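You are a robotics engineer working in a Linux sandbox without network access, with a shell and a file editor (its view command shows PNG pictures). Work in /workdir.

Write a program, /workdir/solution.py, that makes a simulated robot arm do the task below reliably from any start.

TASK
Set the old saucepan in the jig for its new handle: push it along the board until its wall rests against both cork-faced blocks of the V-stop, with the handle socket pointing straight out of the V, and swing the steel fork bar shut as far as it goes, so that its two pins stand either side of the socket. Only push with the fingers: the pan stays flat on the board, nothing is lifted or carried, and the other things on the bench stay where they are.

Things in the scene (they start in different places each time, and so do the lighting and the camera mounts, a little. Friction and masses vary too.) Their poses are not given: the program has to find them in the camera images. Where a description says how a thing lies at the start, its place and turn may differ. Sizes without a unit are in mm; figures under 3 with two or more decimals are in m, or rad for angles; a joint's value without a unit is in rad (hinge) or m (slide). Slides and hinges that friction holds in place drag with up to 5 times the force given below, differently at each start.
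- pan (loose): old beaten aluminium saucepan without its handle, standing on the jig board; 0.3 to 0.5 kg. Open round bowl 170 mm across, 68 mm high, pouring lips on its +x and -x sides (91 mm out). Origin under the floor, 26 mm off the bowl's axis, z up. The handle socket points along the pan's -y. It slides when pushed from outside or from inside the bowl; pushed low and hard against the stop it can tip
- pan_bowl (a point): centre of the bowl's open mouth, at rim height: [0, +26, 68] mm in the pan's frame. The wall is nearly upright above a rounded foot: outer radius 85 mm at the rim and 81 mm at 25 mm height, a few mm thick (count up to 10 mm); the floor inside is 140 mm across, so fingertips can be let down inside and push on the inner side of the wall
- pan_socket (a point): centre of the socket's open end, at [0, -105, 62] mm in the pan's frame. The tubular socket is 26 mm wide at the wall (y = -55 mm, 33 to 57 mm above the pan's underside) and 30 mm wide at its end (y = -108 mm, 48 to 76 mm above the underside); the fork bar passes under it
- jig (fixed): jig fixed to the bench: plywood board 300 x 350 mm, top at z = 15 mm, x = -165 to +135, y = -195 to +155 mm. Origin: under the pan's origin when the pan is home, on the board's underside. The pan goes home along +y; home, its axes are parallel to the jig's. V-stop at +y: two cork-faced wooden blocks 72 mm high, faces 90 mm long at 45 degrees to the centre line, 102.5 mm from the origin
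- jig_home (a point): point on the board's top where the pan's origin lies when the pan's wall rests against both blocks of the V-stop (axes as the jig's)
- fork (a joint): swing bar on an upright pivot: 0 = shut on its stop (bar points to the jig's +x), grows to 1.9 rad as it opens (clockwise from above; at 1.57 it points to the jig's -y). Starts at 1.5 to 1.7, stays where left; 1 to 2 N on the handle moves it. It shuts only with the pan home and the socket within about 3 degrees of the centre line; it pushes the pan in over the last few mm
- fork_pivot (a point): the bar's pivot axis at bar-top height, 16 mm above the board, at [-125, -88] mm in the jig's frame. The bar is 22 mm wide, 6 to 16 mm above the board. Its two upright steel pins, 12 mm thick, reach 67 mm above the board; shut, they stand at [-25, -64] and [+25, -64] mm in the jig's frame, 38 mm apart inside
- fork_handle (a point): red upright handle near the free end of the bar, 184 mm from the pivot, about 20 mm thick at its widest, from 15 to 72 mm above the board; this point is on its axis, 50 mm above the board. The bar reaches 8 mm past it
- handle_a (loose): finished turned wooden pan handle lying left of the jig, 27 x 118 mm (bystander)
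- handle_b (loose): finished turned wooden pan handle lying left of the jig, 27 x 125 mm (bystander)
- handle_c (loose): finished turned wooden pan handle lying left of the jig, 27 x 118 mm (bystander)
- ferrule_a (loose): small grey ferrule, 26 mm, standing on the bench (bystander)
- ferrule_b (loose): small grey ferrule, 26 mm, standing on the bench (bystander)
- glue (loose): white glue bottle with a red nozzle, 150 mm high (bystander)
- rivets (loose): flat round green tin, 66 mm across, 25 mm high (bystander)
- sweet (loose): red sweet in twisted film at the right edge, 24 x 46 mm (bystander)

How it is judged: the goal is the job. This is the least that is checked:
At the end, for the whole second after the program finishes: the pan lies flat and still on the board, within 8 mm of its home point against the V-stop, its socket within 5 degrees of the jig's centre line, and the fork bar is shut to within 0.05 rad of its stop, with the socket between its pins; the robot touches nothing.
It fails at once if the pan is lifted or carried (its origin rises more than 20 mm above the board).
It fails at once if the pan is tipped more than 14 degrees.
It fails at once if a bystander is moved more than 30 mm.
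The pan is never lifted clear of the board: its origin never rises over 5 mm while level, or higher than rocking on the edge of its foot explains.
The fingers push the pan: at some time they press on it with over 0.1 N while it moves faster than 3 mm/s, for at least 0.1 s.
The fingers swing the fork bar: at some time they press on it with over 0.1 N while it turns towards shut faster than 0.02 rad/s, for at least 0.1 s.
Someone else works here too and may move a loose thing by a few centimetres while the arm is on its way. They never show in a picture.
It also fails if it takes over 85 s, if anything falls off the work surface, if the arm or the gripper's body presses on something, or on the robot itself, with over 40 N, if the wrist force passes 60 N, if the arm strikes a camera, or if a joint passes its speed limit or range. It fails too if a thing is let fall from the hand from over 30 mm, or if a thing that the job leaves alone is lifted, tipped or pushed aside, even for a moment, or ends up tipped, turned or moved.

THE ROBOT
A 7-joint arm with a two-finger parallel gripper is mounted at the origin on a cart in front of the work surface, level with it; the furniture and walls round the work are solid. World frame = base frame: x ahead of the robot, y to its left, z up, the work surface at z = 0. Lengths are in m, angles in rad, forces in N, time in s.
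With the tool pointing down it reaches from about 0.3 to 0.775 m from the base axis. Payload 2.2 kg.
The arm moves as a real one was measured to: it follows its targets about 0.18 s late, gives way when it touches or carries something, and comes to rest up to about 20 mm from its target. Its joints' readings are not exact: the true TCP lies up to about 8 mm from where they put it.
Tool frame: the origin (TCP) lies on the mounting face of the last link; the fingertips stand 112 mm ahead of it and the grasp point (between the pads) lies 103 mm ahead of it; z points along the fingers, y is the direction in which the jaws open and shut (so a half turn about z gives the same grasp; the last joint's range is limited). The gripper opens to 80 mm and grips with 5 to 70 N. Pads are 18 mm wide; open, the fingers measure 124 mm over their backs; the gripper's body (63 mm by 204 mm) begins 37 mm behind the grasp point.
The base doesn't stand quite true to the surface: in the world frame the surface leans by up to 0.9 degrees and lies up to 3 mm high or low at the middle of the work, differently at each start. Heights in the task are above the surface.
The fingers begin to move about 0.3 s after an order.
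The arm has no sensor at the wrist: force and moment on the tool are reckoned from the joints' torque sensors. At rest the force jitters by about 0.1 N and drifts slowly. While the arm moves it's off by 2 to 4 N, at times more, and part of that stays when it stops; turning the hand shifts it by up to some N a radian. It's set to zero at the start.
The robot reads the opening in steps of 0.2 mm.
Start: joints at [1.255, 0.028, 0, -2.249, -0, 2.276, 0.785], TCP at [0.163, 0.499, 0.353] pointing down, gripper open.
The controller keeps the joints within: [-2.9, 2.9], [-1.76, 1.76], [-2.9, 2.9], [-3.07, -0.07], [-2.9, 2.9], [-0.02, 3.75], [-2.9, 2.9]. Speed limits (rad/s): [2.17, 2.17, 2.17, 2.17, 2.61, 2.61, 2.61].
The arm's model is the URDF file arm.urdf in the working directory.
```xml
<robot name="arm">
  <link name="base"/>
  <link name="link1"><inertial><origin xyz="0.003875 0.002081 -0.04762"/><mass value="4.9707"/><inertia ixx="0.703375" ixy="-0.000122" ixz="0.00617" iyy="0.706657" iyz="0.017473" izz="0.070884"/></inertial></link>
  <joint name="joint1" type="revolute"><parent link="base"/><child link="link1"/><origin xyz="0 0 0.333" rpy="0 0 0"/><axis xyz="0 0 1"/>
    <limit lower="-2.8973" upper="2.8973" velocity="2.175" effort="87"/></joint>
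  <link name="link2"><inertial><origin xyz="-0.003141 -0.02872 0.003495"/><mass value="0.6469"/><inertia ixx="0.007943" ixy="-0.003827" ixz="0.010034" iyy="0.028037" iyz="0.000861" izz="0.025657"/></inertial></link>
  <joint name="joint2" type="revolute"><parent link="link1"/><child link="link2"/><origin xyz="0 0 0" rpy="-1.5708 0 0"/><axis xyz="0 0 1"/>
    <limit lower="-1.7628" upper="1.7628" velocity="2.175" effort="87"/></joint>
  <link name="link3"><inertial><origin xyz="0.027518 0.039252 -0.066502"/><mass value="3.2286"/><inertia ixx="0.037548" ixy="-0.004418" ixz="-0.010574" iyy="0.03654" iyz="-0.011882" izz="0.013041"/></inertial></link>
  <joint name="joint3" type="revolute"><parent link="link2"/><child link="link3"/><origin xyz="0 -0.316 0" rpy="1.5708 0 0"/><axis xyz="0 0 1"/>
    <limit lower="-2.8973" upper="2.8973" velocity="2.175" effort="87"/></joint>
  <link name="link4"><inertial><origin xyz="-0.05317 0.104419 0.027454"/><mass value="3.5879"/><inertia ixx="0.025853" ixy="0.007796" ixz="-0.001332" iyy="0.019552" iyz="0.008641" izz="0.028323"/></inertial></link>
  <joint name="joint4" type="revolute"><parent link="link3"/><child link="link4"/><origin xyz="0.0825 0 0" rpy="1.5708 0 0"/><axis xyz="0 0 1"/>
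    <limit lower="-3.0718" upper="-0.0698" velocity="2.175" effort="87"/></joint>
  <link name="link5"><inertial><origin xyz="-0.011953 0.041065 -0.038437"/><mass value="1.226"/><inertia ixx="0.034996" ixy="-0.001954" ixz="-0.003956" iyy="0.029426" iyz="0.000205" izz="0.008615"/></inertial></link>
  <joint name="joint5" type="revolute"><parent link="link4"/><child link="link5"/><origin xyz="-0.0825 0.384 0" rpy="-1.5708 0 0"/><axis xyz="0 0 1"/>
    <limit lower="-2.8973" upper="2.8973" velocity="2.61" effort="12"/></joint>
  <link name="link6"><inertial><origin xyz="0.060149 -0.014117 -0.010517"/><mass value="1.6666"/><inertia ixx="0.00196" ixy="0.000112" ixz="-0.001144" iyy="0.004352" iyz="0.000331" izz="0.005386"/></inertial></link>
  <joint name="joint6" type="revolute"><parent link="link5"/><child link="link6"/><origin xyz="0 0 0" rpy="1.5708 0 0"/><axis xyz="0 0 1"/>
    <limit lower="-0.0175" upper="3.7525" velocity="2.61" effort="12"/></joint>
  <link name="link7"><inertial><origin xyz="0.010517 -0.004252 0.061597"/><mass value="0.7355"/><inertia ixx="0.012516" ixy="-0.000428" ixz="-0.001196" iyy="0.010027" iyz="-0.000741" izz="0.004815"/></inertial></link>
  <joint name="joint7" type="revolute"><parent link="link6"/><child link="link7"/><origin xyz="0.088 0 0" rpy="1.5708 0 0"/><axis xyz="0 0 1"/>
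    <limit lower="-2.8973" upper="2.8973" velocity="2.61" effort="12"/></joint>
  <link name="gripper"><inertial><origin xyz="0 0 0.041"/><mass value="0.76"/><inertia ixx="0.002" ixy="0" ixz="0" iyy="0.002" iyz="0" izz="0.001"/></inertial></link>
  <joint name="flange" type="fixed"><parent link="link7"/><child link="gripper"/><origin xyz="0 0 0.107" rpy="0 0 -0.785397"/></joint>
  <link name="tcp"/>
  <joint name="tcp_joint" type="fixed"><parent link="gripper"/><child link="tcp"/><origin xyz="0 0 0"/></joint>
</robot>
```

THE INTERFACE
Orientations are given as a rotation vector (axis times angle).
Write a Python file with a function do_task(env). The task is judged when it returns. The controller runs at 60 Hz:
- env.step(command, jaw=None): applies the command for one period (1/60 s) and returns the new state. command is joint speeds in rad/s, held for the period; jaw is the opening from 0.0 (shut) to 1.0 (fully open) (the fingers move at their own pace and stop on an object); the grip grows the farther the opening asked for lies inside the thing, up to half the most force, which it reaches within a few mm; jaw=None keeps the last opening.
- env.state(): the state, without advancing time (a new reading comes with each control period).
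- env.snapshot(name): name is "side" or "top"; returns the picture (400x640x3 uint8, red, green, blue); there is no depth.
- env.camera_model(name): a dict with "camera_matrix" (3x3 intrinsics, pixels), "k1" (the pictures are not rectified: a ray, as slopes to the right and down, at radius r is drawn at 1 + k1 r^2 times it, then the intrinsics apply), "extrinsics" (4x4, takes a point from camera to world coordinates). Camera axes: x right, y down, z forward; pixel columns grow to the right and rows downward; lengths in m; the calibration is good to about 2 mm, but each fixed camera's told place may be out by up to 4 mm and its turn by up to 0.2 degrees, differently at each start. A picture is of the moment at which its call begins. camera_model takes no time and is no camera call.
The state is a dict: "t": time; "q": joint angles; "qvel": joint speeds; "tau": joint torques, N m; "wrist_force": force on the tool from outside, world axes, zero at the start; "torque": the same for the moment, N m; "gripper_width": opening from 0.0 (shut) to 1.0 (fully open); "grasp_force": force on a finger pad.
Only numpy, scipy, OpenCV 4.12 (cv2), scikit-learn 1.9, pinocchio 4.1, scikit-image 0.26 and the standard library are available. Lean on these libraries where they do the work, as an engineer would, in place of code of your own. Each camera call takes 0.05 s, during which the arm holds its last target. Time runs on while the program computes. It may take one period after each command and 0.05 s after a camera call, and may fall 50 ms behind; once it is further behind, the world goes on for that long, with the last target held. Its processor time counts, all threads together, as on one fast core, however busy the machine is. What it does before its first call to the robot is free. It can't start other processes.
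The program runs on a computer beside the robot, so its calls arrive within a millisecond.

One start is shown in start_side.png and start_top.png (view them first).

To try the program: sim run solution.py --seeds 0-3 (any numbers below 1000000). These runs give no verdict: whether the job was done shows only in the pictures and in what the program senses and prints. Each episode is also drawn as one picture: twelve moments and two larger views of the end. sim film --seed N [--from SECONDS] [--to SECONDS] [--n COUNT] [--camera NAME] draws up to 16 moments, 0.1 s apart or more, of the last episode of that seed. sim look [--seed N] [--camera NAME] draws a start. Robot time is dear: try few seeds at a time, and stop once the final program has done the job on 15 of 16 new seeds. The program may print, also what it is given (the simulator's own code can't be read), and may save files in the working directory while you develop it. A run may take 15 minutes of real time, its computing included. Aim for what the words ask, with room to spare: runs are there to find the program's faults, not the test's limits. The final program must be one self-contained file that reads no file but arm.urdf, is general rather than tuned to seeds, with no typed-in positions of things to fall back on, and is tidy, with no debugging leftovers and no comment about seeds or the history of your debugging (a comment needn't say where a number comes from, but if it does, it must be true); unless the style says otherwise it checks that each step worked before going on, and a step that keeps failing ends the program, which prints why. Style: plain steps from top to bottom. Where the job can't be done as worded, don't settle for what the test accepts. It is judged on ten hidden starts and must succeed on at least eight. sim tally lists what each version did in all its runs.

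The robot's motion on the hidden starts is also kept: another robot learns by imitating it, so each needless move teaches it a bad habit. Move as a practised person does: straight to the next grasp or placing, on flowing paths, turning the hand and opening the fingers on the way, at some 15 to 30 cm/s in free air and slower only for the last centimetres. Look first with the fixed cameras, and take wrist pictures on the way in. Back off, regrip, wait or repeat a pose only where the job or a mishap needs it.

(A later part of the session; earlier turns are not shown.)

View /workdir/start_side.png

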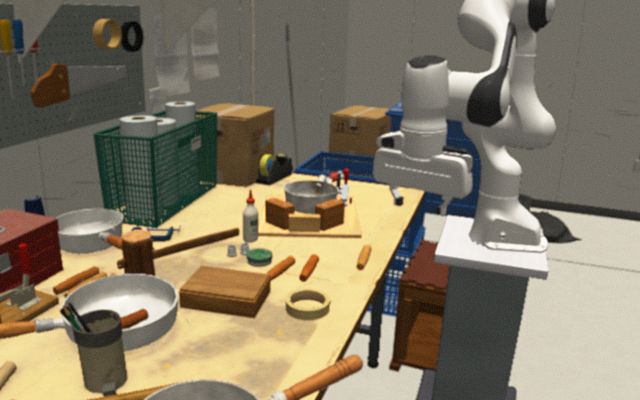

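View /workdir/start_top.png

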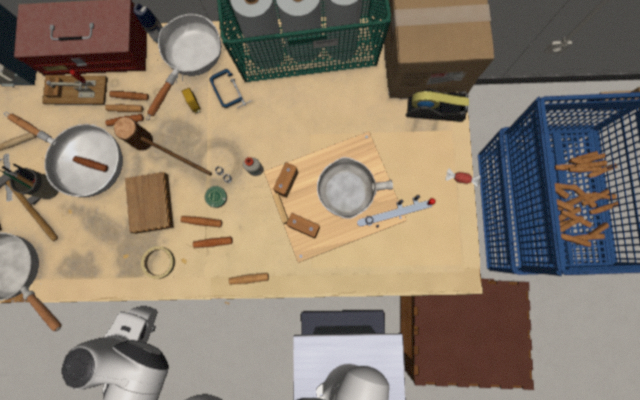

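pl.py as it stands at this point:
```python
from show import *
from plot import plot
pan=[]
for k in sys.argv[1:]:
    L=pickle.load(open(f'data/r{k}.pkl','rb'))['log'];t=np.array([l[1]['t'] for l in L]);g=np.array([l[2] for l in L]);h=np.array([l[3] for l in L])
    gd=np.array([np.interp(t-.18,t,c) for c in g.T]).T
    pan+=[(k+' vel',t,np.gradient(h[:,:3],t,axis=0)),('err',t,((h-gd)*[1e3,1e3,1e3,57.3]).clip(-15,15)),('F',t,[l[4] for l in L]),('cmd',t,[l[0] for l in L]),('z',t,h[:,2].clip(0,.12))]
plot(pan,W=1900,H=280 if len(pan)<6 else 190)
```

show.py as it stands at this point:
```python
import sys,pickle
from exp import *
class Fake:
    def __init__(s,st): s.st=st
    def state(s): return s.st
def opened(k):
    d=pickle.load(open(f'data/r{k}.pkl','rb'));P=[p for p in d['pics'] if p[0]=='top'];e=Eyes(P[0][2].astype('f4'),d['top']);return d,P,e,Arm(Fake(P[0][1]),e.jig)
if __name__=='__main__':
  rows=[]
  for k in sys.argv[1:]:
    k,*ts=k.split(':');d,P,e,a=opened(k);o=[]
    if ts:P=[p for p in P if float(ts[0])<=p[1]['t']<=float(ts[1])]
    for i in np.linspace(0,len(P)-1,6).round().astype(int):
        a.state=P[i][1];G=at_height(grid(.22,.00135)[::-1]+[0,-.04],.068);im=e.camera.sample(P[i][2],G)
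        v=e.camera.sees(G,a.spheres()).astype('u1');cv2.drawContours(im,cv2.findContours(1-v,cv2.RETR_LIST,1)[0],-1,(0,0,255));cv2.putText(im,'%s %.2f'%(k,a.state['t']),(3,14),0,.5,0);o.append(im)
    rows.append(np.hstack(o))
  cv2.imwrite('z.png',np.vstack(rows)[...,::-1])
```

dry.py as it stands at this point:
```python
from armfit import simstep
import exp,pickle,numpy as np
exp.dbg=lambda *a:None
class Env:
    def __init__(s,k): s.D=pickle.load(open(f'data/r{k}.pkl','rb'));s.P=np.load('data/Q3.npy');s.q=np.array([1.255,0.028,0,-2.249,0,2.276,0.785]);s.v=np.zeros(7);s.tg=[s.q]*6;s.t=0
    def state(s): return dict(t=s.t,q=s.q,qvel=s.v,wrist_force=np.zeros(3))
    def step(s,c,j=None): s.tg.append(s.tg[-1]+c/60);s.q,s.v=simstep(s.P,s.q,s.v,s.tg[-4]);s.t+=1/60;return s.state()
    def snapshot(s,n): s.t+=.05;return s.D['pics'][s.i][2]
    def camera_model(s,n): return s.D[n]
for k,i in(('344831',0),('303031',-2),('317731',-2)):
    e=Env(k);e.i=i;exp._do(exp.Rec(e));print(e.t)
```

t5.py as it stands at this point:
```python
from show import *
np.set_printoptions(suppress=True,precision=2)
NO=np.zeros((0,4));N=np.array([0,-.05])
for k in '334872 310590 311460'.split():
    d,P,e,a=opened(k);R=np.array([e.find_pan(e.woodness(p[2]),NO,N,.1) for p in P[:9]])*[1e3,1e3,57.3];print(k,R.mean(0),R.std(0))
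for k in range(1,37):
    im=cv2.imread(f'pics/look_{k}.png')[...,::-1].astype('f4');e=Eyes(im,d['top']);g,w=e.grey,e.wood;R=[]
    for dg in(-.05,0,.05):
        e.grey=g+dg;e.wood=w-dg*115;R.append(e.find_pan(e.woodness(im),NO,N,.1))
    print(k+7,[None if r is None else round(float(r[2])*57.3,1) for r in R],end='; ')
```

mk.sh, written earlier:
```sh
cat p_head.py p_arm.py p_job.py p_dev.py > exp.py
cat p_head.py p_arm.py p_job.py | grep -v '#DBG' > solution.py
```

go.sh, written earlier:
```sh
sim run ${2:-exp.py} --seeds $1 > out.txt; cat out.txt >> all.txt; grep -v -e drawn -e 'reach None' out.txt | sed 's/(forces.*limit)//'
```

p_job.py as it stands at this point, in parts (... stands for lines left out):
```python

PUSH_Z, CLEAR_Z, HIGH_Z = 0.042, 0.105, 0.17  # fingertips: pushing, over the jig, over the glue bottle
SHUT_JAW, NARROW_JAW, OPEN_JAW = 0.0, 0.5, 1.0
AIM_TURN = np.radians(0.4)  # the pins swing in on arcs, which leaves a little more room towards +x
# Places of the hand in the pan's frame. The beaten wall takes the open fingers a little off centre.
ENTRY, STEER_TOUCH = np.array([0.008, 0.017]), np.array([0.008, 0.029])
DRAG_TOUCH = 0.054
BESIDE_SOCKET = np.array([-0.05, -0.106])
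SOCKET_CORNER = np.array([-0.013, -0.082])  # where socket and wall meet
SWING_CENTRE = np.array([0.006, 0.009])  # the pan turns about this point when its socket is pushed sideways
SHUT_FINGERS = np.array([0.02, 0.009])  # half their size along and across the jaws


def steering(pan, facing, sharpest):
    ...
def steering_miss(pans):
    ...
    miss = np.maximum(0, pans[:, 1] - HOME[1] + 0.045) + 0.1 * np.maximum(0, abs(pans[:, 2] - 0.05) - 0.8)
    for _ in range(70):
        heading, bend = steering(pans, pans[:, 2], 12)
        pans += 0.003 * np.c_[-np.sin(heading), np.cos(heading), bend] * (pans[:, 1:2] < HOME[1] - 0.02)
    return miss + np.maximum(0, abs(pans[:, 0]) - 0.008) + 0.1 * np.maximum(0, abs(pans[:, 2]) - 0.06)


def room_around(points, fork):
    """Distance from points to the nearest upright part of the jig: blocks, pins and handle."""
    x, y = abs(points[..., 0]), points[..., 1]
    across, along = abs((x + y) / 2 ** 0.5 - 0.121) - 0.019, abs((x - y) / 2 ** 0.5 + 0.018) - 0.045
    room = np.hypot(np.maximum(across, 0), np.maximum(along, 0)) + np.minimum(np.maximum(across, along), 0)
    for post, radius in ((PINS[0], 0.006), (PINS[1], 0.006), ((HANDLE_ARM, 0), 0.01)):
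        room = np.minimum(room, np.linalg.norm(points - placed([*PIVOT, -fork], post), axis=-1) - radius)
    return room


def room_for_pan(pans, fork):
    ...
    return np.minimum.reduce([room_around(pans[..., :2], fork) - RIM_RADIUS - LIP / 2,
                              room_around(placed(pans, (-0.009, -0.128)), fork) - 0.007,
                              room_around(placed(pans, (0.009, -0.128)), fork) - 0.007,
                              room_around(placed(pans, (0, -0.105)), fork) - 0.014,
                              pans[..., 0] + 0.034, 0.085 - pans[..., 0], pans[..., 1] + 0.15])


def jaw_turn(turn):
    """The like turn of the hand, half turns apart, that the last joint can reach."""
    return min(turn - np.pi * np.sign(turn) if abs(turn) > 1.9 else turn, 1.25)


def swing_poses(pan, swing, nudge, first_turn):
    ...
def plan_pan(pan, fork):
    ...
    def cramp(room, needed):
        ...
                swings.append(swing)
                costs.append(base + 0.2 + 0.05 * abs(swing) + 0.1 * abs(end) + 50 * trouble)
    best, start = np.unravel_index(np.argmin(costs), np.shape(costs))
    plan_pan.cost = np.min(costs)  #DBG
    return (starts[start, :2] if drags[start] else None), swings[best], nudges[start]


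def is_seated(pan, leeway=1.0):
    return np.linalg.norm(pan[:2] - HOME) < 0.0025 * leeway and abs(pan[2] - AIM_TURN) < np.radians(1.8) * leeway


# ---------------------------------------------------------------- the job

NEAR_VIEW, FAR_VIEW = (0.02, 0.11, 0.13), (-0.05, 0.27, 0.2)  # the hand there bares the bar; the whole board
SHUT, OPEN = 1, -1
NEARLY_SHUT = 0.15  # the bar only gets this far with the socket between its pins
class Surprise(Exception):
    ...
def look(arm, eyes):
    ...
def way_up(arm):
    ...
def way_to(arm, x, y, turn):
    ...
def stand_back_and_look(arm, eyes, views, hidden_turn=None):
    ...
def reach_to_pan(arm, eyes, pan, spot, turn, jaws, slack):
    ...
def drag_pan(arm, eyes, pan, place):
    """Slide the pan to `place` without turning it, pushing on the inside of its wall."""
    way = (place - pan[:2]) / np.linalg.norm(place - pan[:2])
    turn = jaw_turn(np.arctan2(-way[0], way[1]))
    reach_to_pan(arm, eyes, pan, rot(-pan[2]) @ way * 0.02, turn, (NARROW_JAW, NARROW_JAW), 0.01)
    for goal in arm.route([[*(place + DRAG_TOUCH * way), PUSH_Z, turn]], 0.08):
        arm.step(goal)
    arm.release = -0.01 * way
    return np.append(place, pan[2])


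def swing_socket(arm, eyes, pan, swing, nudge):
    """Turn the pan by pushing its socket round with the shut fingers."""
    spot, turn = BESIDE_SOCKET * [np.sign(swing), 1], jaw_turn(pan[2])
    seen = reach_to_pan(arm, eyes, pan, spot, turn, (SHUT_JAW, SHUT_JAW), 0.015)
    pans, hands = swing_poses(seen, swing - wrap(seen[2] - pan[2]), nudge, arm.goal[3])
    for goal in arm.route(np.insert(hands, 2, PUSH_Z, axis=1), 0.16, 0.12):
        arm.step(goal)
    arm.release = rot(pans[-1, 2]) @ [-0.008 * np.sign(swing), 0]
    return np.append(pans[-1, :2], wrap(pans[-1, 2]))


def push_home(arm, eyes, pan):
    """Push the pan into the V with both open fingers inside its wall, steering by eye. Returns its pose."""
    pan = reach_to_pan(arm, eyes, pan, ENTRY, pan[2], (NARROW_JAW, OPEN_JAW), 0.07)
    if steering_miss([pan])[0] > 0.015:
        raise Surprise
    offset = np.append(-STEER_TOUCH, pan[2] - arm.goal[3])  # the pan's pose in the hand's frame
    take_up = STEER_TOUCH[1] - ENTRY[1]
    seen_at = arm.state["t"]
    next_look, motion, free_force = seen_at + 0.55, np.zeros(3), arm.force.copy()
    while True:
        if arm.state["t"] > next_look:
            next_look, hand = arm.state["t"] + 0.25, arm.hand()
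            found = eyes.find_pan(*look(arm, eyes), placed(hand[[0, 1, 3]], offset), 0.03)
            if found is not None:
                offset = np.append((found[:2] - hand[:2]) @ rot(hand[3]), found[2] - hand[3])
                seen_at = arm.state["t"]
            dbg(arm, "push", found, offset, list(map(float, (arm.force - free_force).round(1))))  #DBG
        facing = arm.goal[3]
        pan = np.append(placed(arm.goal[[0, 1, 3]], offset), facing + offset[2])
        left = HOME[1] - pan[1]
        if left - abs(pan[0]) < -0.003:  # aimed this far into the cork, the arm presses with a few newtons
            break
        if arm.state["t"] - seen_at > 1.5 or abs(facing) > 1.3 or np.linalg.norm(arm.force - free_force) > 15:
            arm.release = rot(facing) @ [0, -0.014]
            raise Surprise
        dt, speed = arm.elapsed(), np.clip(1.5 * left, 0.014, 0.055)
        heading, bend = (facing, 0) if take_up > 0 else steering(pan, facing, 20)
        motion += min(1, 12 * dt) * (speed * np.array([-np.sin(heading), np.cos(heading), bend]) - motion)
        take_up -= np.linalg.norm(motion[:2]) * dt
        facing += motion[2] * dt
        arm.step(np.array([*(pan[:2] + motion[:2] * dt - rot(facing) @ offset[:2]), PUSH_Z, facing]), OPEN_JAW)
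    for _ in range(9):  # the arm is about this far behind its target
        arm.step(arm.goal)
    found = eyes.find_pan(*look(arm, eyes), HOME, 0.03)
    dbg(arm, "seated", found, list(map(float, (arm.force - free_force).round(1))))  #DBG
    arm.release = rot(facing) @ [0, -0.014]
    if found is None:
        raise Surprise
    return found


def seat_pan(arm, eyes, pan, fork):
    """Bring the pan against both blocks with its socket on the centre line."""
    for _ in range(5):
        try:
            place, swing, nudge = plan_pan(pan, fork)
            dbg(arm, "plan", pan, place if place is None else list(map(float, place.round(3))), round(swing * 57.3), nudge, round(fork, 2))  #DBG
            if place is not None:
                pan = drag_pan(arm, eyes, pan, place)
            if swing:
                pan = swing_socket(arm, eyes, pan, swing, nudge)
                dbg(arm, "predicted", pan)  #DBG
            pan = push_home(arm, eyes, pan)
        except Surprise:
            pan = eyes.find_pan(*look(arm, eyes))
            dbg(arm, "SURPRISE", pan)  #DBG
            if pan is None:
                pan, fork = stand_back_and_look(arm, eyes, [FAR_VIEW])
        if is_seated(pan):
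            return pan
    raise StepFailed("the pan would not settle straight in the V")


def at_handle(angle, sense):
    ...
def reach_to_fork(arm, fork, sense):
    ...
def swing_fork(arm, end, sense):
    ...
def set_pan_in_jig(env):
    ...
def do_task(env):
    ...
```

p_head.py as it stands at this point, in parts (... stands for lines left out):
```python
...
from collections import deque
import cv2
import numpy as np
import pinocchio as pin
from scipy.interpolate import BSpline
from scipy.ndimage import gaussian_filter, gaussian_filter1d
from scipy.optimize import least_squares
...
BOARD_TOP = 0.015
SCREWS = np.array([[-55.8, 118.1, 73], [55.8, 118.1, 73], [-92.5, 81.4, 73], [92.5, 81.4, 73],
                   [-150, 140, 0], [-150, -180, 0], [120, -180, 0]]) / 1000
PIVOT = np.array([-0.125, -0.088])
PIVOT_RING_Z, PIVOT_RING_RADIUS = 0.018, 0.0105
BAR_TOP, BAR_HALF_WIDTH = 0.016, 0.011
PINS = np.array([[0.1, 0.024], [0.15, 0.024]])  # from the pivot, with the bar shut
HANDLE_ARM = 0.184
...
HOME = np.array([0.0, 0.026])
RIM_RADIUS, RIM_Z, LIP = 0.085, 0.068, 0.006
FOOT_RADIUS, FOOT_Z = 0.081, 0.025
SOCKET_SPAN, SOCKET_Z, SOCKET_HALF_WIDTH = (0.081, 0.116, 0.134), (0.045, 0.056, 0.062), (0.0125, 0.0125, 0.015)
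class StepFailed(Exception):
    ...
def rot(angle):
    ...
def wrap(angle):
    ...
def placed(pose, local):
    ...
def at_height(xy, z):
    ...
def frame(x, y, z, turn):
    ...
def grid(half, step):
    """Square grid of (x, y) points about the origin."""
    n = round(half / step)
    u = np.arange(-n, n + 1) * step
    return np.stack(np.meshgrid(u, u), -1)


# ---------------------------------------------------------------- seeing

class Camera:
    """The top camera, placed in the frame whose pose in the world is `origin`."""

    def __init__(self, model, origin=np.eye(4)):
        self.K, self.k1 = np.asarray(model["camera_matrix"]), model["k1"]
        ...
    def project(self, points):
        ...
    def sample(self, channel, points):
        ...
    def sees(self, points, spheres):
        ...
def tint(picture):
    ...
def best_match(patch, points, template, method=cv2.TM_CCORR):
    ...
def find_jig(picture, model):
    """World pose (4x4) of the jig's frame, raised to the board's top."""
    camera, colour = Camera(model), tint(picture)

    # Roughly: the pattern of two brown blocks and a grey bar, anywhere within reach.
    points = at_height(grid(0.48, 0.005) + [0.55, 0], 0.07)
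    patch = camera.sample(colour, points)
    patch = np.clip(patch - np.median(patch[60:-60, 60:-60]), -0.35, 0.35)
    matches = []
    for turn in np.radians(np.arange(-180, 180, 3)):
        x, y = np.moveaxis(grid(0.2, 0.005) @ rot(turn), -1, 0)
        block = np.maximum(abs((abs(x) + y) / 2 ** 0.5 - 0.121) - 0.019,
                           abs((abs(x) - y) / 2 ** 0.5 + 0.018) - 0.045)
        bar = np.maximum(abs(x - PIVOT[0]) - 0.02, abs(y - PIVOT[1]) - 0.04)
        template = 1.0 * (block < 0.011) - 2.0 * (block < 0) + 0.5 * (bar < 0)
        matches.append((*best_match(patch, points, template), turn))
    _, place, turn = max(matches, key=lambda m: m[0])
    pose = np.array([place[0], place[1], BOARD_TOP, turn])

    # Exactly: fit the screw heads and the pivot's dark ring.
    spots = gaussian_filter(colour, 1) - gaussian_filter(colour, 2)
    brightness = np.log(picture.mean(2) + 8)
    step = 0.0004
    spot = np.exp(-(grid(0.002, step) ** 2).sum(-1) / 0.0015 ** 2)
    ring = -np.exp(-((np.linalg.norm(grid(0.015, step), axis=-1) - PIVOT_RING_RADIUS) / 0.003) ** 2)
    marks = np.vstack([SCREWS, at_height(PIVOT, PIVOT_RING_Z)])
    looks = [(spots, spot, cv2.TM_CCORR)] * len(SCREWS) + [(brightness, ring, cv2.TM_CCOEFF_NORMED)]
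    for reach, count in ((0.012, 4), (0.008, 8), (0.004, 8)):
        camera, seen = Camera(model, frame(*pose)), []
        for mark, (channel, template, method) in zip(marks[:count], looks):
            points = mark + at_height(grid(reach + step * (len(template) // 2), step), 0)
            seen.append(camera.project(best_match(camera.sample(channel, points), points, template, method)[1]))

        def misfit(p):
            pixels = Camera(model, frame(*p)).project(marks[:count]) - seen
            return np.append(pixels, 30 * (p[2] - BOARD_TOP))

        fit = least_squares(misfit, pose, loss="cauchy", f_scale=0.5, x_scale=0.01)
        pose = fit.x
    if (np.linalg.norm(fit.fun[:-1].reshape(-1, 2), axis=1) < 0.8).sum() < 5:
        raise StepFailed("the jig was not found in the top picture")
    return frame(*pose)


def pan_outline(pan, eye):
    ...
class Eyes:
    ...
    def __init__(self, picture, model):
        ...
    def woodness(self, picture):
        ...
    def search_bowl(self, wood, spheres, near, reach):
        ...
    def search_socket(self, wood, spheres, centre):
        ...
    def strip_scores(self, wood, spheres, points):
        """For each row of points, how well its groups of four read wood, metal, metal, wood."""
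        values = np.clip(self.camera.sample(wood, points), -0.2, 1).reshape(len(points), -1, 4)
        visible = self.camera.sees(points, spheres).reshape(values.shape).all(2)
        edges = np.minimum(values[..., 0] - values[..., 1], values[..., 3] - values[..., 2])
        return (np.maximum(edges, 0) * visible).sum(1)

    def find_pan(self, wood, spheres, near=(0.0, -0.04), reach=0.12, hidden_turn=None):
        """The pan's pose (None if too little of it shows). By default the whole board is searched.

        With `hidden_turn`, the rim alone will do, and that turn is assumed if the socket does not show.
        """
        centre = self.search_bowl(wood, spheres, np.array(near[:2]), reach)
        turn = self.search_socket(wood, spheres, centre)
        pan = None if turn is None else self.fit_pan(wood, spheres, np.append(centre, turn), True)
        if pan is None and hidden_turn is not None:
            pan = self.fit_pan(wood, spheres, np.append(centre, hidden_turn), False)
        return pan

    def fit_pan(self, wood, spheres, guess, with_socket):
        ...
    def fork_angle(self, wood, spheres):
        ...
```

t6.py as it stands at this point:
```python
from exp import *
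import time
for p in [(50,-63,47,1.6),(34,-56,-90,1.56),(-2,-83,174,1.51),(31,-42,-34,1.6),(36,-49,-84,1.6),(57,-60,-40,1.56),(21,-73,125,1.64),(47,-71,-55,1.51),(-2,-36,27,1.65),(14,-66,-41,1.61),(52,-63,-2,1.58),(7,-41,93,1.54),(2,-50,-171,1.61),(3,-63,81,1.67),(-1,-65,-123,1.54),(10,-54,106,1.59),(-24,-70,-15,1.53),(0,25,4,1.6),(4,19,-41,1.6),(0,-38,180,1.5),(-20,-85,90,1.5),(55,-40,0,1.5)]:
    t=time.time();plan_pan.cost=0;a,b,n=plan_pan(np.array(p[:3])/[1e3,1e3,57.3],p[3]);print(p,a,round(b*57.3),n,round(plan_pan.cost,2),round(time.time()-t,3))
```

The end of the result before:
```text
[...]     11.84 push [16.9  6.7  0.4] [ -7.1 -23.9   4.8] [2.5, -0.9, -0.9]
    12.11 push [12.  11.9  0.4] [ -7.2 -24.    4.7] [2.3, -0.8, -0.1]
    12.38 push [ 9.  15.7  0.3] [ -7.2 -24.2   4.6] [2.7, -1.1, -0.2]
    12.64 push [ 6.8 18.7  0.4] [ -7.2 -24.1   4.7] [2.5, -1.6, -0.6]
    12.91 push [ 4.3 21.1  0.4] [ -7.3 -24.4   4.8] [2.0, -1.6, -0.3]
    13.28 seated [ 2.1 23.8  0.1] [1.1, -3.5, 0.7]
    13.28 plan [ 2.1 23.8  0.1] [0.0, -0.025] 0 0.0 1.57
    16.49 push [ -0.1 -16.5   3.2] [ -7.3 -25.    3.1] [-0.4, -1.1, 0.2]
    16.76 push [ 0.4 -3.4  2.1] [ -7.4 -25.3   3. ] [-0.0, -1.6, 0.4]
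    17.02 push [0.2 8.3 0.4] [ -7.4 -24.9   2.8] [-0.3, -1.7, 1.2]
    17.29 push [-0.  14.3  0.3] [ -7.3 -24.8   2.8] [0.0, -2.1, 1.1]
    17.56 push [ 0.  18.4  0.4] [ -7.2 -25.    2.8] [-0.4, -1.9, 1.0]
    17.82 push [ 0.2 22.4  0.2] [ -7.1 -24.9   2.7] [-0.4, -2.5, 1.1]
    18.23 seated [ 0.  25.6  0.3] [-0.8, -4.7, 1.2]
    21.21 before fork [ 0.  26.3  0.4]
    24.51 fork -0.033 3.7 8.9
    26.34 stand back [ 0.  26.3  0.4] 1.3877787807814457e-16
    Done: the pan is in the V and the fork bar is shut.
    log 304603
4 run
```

```bash
cd /workdir; sim film --seed 34 --from 3 --to 8 --n 12 --camera top; sim film --seed 37 --from 3.4 --to 6.2 --n 12 --camera top; python pl.py 344831 342718; cp z.png z2.png; python show.py 344831:5.5:13
```

View /workdir/z.png

View /workdir/z2.png

```text
picture: /workdir/pics/part_1_34.png
picture: /workdir/pics/part_2_37.png
```

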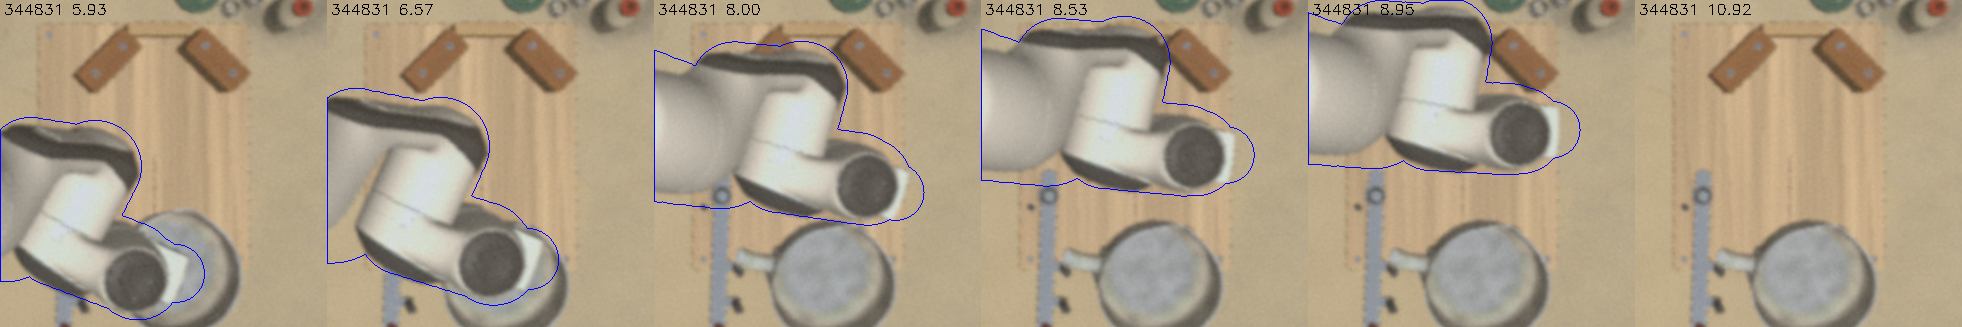

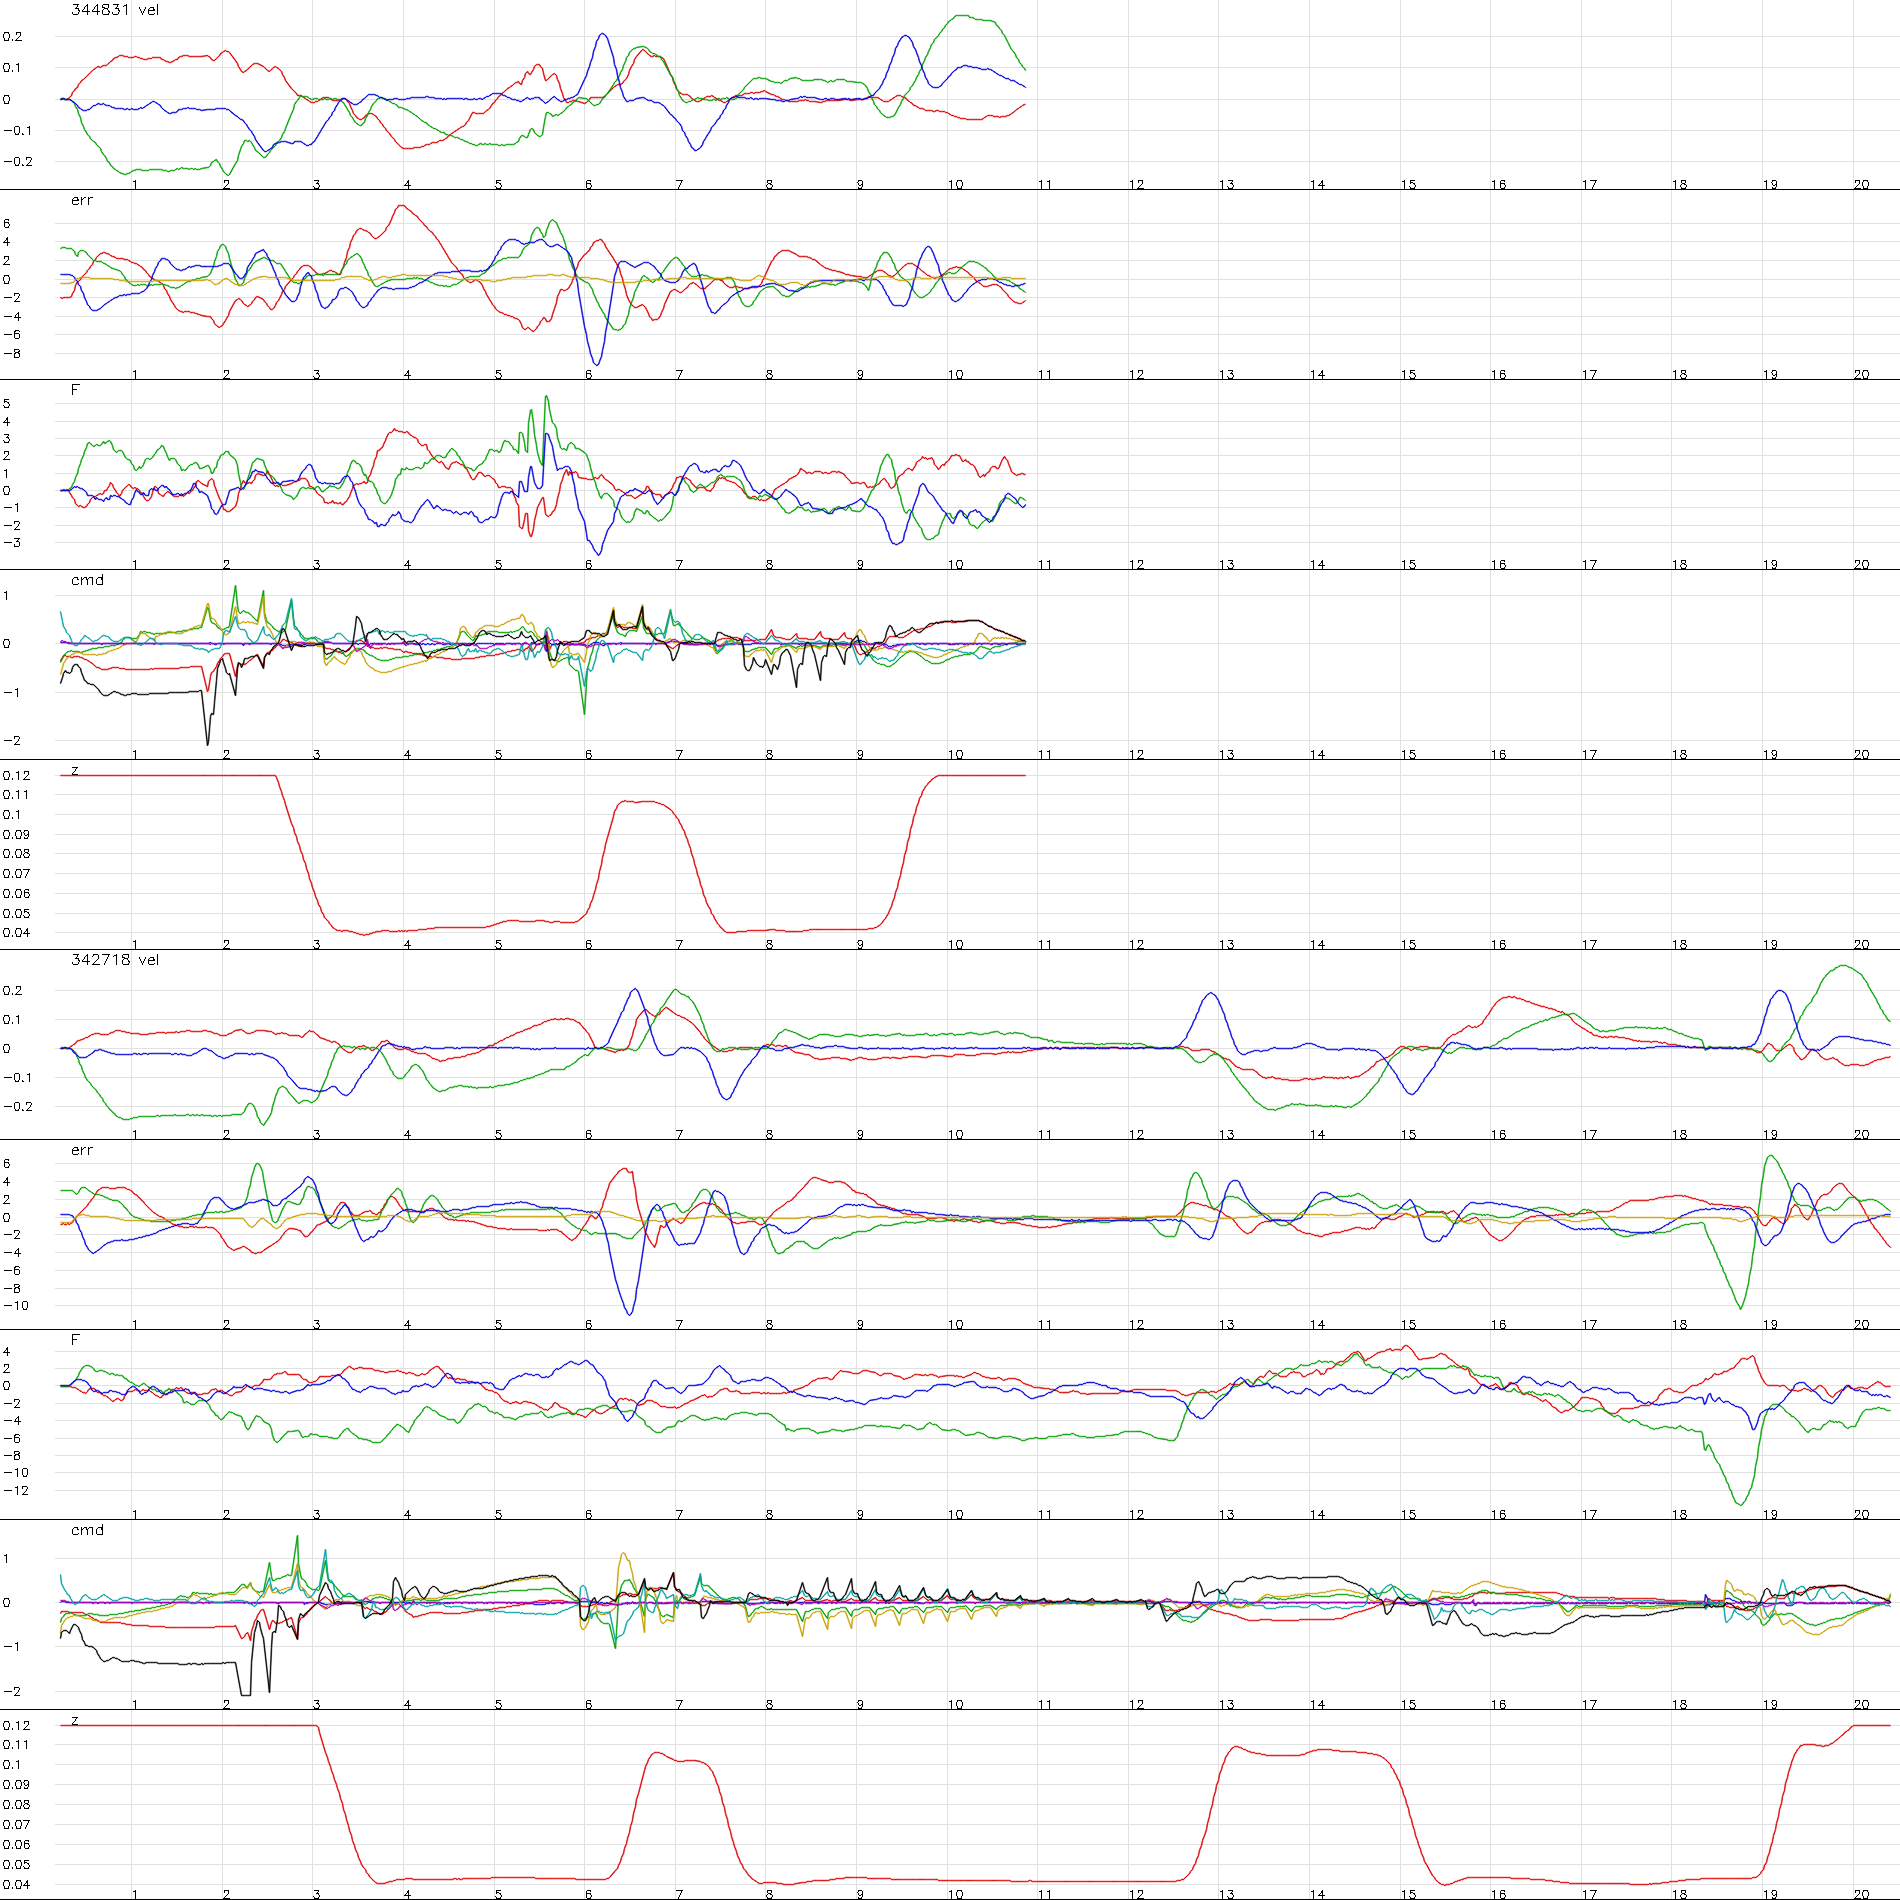

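View /workdir/pics/part_1_34.png

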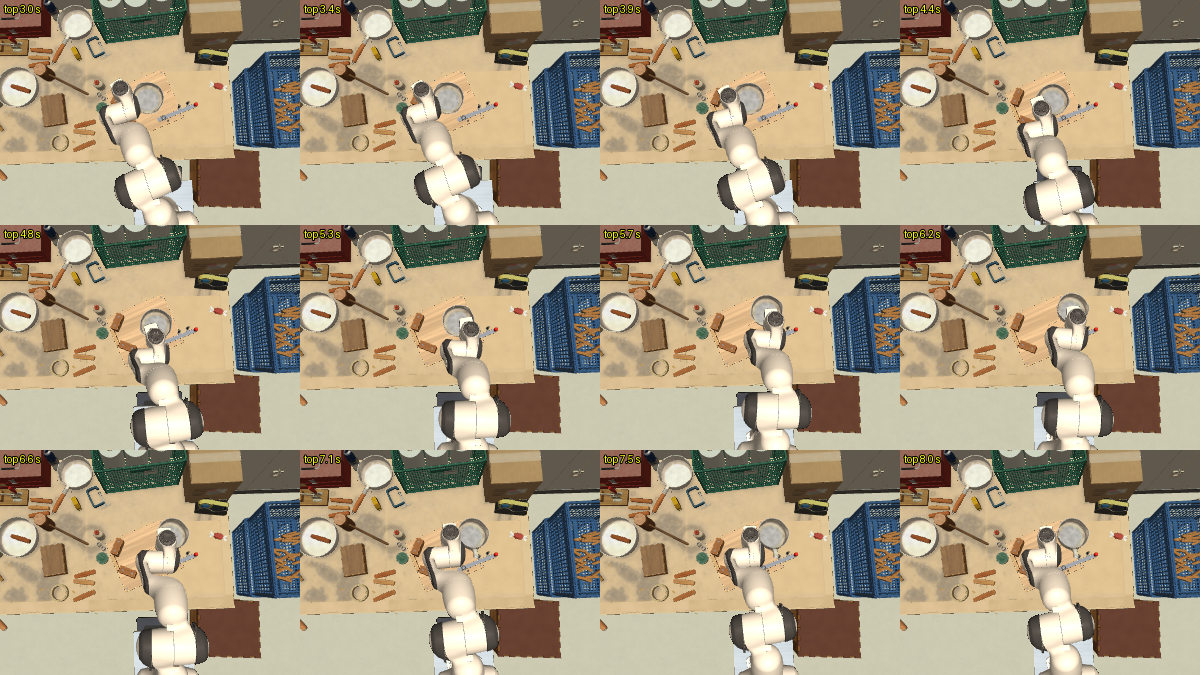

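```bash
cd /workdir; cat > t7.py <<'E'
from show import *
d,P,e,a=opened('317731');R=[]
for k in range(1,37):
    im=cv2.imread(f'pics/look_{k}.png')[...,::-1].astype('f4');e=Eyes(im,d['top'])
    G=at_height(grid(.2,.002)+[.15,.25],.115);r=gaussian_filter(e.camera.sample(im[...,0]-2*im[...,1]+im[...,2]*.5,G),2);R.append((G.reshape(-1,3)[r.argmax(),:2]*1e3).round().astype(int).tolist())
print(sorted(R,key=lambda r:np.hypot(*r)))
E
python t7.py
```

```text
[[124, 184], [170, 164], [86, 224], [74, 234], [94, 230], [208, 142], [166, 190], [120, 222], [164, 192], [206, 152], [162, 204], [232, 136], [116, 244], [224, 162], [88, 270], [142, 248], [122, 260], [180, 266], [196, 270], [204, 270], [168, 300], [248, 240], [308, 164], [210, 288], [260, 254], [288, 230], [250, 272], [192, 326], [230, 308], [274, 278], [240, 320], [282, 286], [282, 290], [276, 298], [264, 334], [300, 346]]
```

```bash
cd /workdir; python - <<'E'
def rep(s,a,b):
    assert a in s,a
    return s.replace(a,b)
def sub(s,a,b,new):
    i=s.index(a);return s[:i]+new+s[s.index(b,i):]
s=open('p_job.py').read()
s=sub(s,"BESIDE_SOCKET =","def room_around",'''SOCKET_LEVER = 0.114  # from the bowl's axis to where the fingers push the socket
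SWING_CENTRE = 0.012  # so pushed, the pan turns about a point this far beyond the bowl's axis
LANDING_GAP = 0.016
QUIET_RADIUS = 0.185  # the hand's body keeps this near the jig's origin on the bystanders' side


def steering(pan, facing, sharpest):
    """Heading (0 is +y) and turn per metre that bring the pan onto the centre line just before it is home."""
    x, left = pan[..., 0], HOME[1] - pan[..., 1]
    heading = np.clip(np.arctan(x / np.maximum((left - 0.014) / 2, 0.007)), facing - 0.8, facing + 0.8)
    aim = AIM_TURN + np.clip(6 * (x - np.clip(x, -0.02, 0.02)), -0.2, 0.2)
    bend = (aim - pan[..., 2]) / np.maximum((left - 0.012) / 2, 0.007)
    return heading, np.clip(bend, -sharpest, sharpest)


def steering_miss(pans):
    """By how much (m) a gently steered push of each pan would graze a block or reach the V off line."""
    pans = np.array(pans)
    # The push needs a run-up, and a socket that the arm does not hide.
    miss = np.maximum(0, pans[:, 1] - HOME[1] + 0.04) + 0.1 * np.maximum(0, abs(pans[:, 2] - 0.05) - 0.8)
    graze = 0
    for _ in range(70):
        heading, bend = steering(pans, pans[:, 2], 12)
        pans += 0.003 * np.c_[-np.sin(heading), np.cos(heading), bend] * (pans[:, 1:2] < HOME[1] - 0.02)
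        graze = np.maximum(graze, 0.007 - gap_to_blocks(pans))
    return miss + graze + 0.1 * np.maximum(0, abs(pans[:, 2]) - 0.06)


def gap_to_blocks(pan):
    return block_distance(pan) - block_distance(HOME)


''')
s=sub(s,"    x, y = abs(points[..., 0])","    for post, radius","    room = block_distance(points)\n")
s=sub(s,"def jaw_turn","def is_seated",'''def socket_stance(turn, swing):
    """Where the shut fingers land and then touch the socket, in the pan's frame, and the hand's turn in it.

    A finger's back pushes, or the fingers' sides where the last joint cannot turn far enough for that.
    """
    twist, half_thickness = (0, 0.02) if turn < 1.25 else (-np.pi / 2, 0.009)
    touch = np.array([-np.sign(swing) * (SOCKET_HALF_WIDTH[0] + half_thickness), -SOCKET_LEVER])
    return touch - [np.sign(swing) * LANDING_GAP, 0], touch, min(twist, 1.4 - turn)


def swing_trouble(starts, swing, fork, margin):
    """By how much (m) swinging the socket from each start would lack room or spoil the push home."""
    landing, touch, twist = socket_stance(starts[0, 2], swing)
    pivot = -SWING_CENTRE * touch / np.linalg.norm(touch)
    pans = at_height(placed(starts, pivot), starts[:, 2])[:, None] + np.linspace(0, [0, 0, swing], len(margin))
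    pans[..., :2] = placed(pans, -pivot)
    hands = at_height(placed(pans, touch), pans[..., 2] + twist)
    hands[:, 0, :2] = placed(starts, landing)
    lacks = [margin - room_for_pan(pans, fork)]
    lacks += [0.023 - room_around(placed(hands, (x, 0)), fork) for x in (-0.01, 0.01)]
    for corner in (placed(hands, (x, y)) for x in (-0.1, 0.1) for y in (-0.03, 0.03)):
        lacks.append((np.linalg.norm(corner, axis=-1) - QUIET_RADIUS) * (corner[..., 1] > 0.07))
    ends = at_height(pans[:, -1, :2], wrap(pans[:, -1, 2]))
    miss = np.maximum(*(steering_miss(ends + [x, 0.008, 0]) for x in (-0.012, 0.012)))
    return np.maximum(0, lacks).max(2).sum(0) + miss


def plan_pan(pan, fork):
    """Cheapest way to ready the pan for the push home: (place to drag it to or None, swing of its socket or 0)."""
    if steering_miss([pan])[0] == 0:
        return None, 0
    places = np.vstack([pan[:2], np.mgrid[-0.015:0.07:0.015, -0.115:-0.02:0.015].reshape(2, -1).T])
    starts = at_height(places, pan[2])
    drags = np.linalg.norm(places - pan[:2], axis=1)
    margin = np.minimum(0.012, room_for_pan(pan, fork) + np.linspace(0, 0.02, 20))
    cramp = np.maximum(0, margin - room_for_pan(np.linspace(pan, starts, len(margin), axis=1), fork)).max(1)
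    drag_cost = (0.35 + drags + 50 * cramp) * (drags > 0)
    miss = np.maximum(*(steering_miss(starts + [x, 0.004, 0]) for x in (-0.008, 0.008)))
    swings, costs = [0], [drag_cost + 50 * miss]
    for end in np.radians([-30, -20, -10, 0, 10, 20]):
        for swing in (end - pan[2], end - pan[2] + 2 * np.pi * np.sign(pan[2])):
            if 0.3 < abs(swing) and abs(end - swing) < 3.3:
                trouble = swing_trouble(at_height(places, end - swing), swing, fork, margin)
                swings.append(swing)
                costs.append(drag_cost + 0.2 + 0.05 * abs(swing) + 0.1 * abs(end) + 50 * trouble)
    best, place = np.unravel_index(np.argmin(costs), np.shape(costs))
    plan_pan.cost = np.min(costs)  #DBG
    return (places[place] if place else None), swings[best]


''')
s=rep(s,"turn = jaw_turn(np.arctan2(-way[0], way[1]))","turn = (np.arctan2(-way[0], way[1]) + 2) % np.pi - 2")
s=sub(s,"def swing_socket","def push_home",'''def swing_socket(arm, eyes, pan, swing):
    """Turn the pan by pushing its socket round with the shut fingers. Returns its estimated pose."""
    end, sense = wrap(pan[2] + swing), np.sign(swing)
    landing, touch, twist = socket_stance(end - swing, swing)
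    pan = reach_to_pan(arm, eyes, pan, landing, end - swing + twist, (SHUT_JAW, SHUT_JAW), 0.015)
    lever = np.linalg.norm(touch)
    about = wanted_about = placed(pan, -SWING_CENTRE * touch / lever)
    turn, speed, travel, next_look = end - swing, 0, 0, arm.state["t"] + 0.6
    while (end - turn) * sense > 0.005:
        # The hand circles the pan's turning point; the rim, when it shows, tells how that has drifted.
        if arm.state["t"] > next_look:
            next_look, hand = arm.state["t"] + 0.3, arm.hand()
            found = eyes.find_pan(*look(arm, eyes), about, 0.04, hidden_turn=hand[3] - twist)
            dbg(arm, "swing", found, hand)  #DBG
            if found is not None:
                wanted_about = found[:2] + SWING_CENTRE * (found[:2] - hand[:2]) / lever
        dt = arm.elapsed()
        about = about + 8 * dt * (wanted_about - about)
        spoke = arm.goal[:2] - about
        radius = np.linalg.norm(spoke)
        speed = min(speed + 0.4 * dt, 0.06 if travel < LANDING_GAP else 0.15, np.sqrt(0.07 * abs(end - turn)))
        travel += speed * dt
        spoke = rot(sense * speed * dt / radius) @ spoke * (1 + 2 * dt * ((lever + SWING_CENTRE) / radius - 1))
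        turn += wrap(np.arctan2(spoke[1], spoke[0]) - np.arctan2(touch[1], touch[0]) - turn)
        facing = arm.goal[3] + sense * speed * dt / radius * (travel > LANDING_GAP)
        facing += 3 * dt * (turn + twist - facing) * (travel > LANDING_GAP)
        arm.step(np.array([*(about + spoke), PUSH_Z, facing]))
    arm.release = rot(end) @ [-0.008 * sense, 0]
    return np.append(arm.goal[:2] - rot(end) @ touch, end)


''')
s=rep(s,"place, swing, nudge = plan_pan","place, swing = plan_pan");s=rep(s," nudge, round(fork"," round(fork");s=rep(s,"pan, swing, nudge)","pan, swing)")
s=rep(s,"if left - abs(pan[0]) < -0.003:","if gap_to_blocks(pan) < -0.0025:")
s=rep(s,'arm.state["t"] - seen_at > 1.5','arm.state["t"] - seen_at > 1.2')
open('p_job.py','w').write(s)
s=open('p_head.py').read()
s=sub(s,"        x, y = np.moveaxis","        template =","""        local = grid(0.2, 0.005) @ rot(turn)
        block, bar = block_distance(local), (abs(local - PIVOT) - [0.02, 0.04]).max(-1)
""")
s=rep(s,"# ---------------------------------------------------------------- seeing",'''def block_distance(points):
    """Signed distance from points to the nearer block of the V-stop."""
    x, y = abs(points[..., 0]), points[..., 1]
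    across, along = abs((x + y) / 2 ** 0.5 - 0.1215) - 0.019, abs((x - y) / 2 ** 0.5 + 0.018) - 0.045
    return np.hypot(np.maximum(across, 0), np.maximum(along, 0)) + np.minimum(np.maximum(across, along), 0)


# ---------------------------------------------------------------- seeing''')
s=rep(s,"near=(0.0, -0.04), reach=0.12","near=(0.0, -0.06), reach=0.13")
open('p_head.py','w').write(s)
E
sh mk.sh; sed -i 's/a,b,n=plan_pan/a,b=plan_pan/; s/round(b\*57.3),n,/round(b*57.3),/' t6.py; python t6.py; python dry.py; python t5.py | tr ';' '\n' | grep None
```

```text
(50, -63, 47, 1.6) None 0 0 0.004
(34, -56, -90, 1.56) None 90 0.28 0.061
(-2, -83, 174, 1.51) None -174 0.35 0.111
(31, -42, -34, 1.6) None 0 0 0.003
(36, -49, -84, 1.6) None 84 0.27 0.061
(57, -60, -40, 1.56) None 40 0.23 0.053
(21, -73, 125, 1.64) None -145 0.58 0.062
(47, -71, -55, 1.51) None 55 0.25 0.061
(-2, -36, 27, 1.65) None 0 0 0.003
(14, -66, -41, 1.61) None 0 0 0.003
(52, -63, -2, 1.58) None 0 0 0.003
(7, -41, 93, 1.54) None -93 0.28 0.062
(2, -50, -171, 1.61) [ 0.   -0.07] -179 0.74 0.11
(3, -63, 81, 1.67) None -81 0.27 0.061
(-1, -65, -123, 1.54) [ 0.015 -0.055] 123 0.68 0.06
(10, -54, 106, 1.59) None -106 0.29 0.061
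(-24, -70, -15, 1.53) None 0 0 0.003
(0, 25, 4, 1.6) [ 0.    -0.025] 0 0.4 0.028
(4, 19, -41, 1.6) [ 0.    -0.055] 0 0.42 0.054
(0, -38, 180, 1.5) [-0.015 -0.07 ] -180 0.74 0.116
(-20, -85, 90, 1.5) None -70 0.48 0.069
(55, -40, 0, 1.5) None 0 0 0.003
Stopped: the pan would not settle straight in the V
14.250000000000266
Stopped: the fork bar would not shut round the socket
25.749999999999826
Stopped: the pan or the fork bar was not found in the top picture
0.05
```

```bash
cd /workdir; sh go.sh 20,34,37,19 | grep -v -e ' push \['
```

```text
seed 20: ran (23.15 s, 0.25 s of it while the program computed)
  peaks : {'wrist_N': 16.83, 'joint_speed': 0.66}
  printed:
    0.19 plan [ 21.4 -71.7 125. ] None -155 1.64
    2.37 reach [ 21.5 -71.7 125.1]
    2.67 reach [ 21.4 -71.7 125. ]
    2.98 reach [ 21.4 -71.8 125. ]
    3.28 reach [ 21.5 -71.7 125. ]
    4.33 swing [ 21.4 -72.4 121.3] [108.7   8.   43.6  31.3]
    4.65 swing [ 22.1 -78.7 102.8] [130.  -27.4  44.1  12.8]
    4.97 swing [ 22.9 -84.6  81.9] [140.4 -75.9  41.5  -8.1]
    5.28 swing None [ 135.2 -123.7   41.1  -28.6]
    5.58 swing None [ 116.  -163.9   41.   -48.3]
    5.90 swing [  17.6 -100.6   20.8] [  84.3 -198.    40.2  -69.2]
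    6.22 swing [  12.6 -103.5   -0.4] [  42.  -217.2   41.6  -90.4]
    6.53 swing [   6.9 -104.3  -20.4] [  -3.2 -220.1   43.2 -110.4]
    6.70 predicted [   5.4 -101.4  -30. ]
    7.02 reach [   3.6 -102.6  -30. ]
    7.33 reach [   3.5 -102.8  -30. ]
    7.65 reach [   3.6 -102.5  -30. ]
    7.97 reach [   3.8 -103.   -30. ]
    13.15 seated [ 0.1 26.7  0.3] [-5.1, -4.4, -2.3]
    16.30 before fork [-0.  26.8  0.5]
    19.88 fork -0.061 2.8 7.9
    21.70 stand back [ 0.1 26.6  0.5] -0.004999999999999866
    Done: the pan is in the V and the fork bar is shut.
    log 330024
seed 34: ran (26.78 s, 0.28 s of it while the program computed)
  peaks : {'wrist_N': 13.04, 'joint_speed': 0.69}
  printed:
    0.13 plan [   2.1  -49.8 -171.4] [0.0, -0.07] -179 1.6
    2.13 reach [   2.1  -49.8 -171.4]
    2.45 reach [   2.   -49.8 -171.4]
    2.77 reach [   2.8  -50.  -171.4]
    4.62 reach [  -5.9  -67.4 -167.3]
    5.88 reach [  -5.8  -68.6 -167.3]
    6.20 reach [  -5.3  -68.2 -167.3]
    7.38 swing [ -4.1 -68.2 188.7] [-44.9  43.1  44.2  80.3]
    7.70 swing [  1.4 -70.2 169.8] [-3.  50.7 44.8 61.4]
    8.02 swing [  5.2 -73.1 149. ] [44.2 43.3 43.2 40.6]
    8.33 swing [  7.4 -79.6 128.4] [84.8 15.8 41.6 20. ]
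    8.65 swing [  7.9 -85.7 108.1] [114.1 -22.9  41.3  -0.4]
    8.97 swing [  7.4 -91.5  88.2] [128.4 -69.   41.1 -20.2]
    9.28 swing None [ 126.8 -116.5   41.   -40. ]
    9.60 swing None [ 110.7 -160.8   40.6  -60.1]
    9.92 swing None [  82.  -197.3   40.5  -80.7]
    10.20 predicted [  -0.3 -105.3   10. ]
    10.52 reach [  -4.8 -106.6   10. ]
    10.83 reach [  -5.  -106.5   10. ]
    12.42 reach [  -4.5 -107.     8.5]
    16.85 seated [-0.2 25.8  0.4] [0.5, -5.9, 0.6]
    19.93 before fork [-0.1 26.1  0.4]
    23.47 fork -0.06 5.0 10.0
    25.28 stand back [-0.1 26.   0.4] -0.004999999999999866
    Done: the pan is in the V and the fork bar is shut.
    log 344831
seed 37: ran (23.64 s, 0.26 s of it while the program computed)
  peaks : {'wrist_N': 11.68, 'joint_speed': 0.66}
  printed:
    0.14 plan [  -0.8  -63.8 -123.5] [0.015, -0.055] 123 1.54
    2.29 reach [  -0.7  -63.8 -123.5]
    2.61 reach [  -0.7  -63.7 -123.5]
    2.91 reach [  -0.9  -63.7 -123.5]
    4.76 reach [  17.9  -60.  -123.5]
    5.08 reach [  17.8  -59.9 -123.5]
    5.39 reach [  17.6  -60.  -123.5]
    5.71 reach [  17.8  -60.4 -123.5]
    6.03 reach [  17.1  -60.5 -123.5]
    7.26 swing [  17.3  -60.2 -120.1] [ -65.6   25.6   40.4 -120.1]
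    7.58 swing [  15.3  -64.5 -102.3] [ -89.8   -8.1   41.7 -102.3]
    7.89 swing [ 13.1 -63.6 -81.5] [-107.6  -52.1   44.2  -81.5]
    8.21 swing [ 13.3 -66.  -60.1] [-105.1  -98.7   45.6  -60.1]
    8.53 swing [ 13.7 -64.  -37.8] [ -83.9 -140.5   45.2  -37.8]
    8.84 swing [  7.1 -60.9 -16. ] [ -48.4 -171.9   44.3  -16. ]
    8.91 predicted [ 13.1 -68.2   0. ]
    9.24 reach [  1.1 -61.    0. ]
    9.56 reach [  1.6 -61.2   0. ]
    9.88 reach [  1.5 -61.1   0. ]
    14.04 seated [ 0.3 26.4  0.8] [0.1, -0.3, -0.4]
    16.98 before fork [ 0.  26.7  1. ]
    20.29 fork -0.04 5.8 10.9
    22.12 stand back [ 0.1 26.7  1. ] -0.004999999999999866
    Done: the pan is in the V and the fork bar is shut.
    log 342718
seed 19: ran (19.59 s, 0.17 s of it while the program computed)
  peaks : {'wrist_N': 14.05, 'joint_speed': 0.59}
  printed:
    0.14 plan [ 57.5 -60.8 -40.6] None 41 1.57
    1.99 reach [ 57.6 -60.8 -40.6]
    2.31 reach [ 57.6 -60.8 -40.6]
    2.62 reach [ 57.4 -60.7 -40.6]
    2.94 reach [ 57.4 -60.7 -40.6]
    3.91 swing [ 57.7 -61.  -35.7] [ -37.8 -134.7   43.6  -35.7]
    4.22 swing [ 62.8 -63.1 -17.5] [  -8.1 -163.8   44.4  -17.5]
    4.53 swing [ 58.5 -61.8  -3.5] [  23.6 -178.1   42.8   -3.5]
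    4.59 predicted [ 66.8 -65.8   0. ]
    4.92 reach [ 54.4 -61.5   0. ]
    5.24 reach [ 54.5 -61.5   0. ]
    5.56 reach [ 54.3 -61.6   0. ]
    10.04 seated [-0.1 25.6 -0. ] [-0.2, -6.1, -1.6]
    12.99 before fork [-0.1 26.1  0.1]
    16.31 fork -0.035 5.1 10.4
    18.14 stand back [ 0.  26.3  0.1] 1.3877787807814457e-16
    Done: the pan is in the V and the fork bar is shut.
    log 304603
4 run
```

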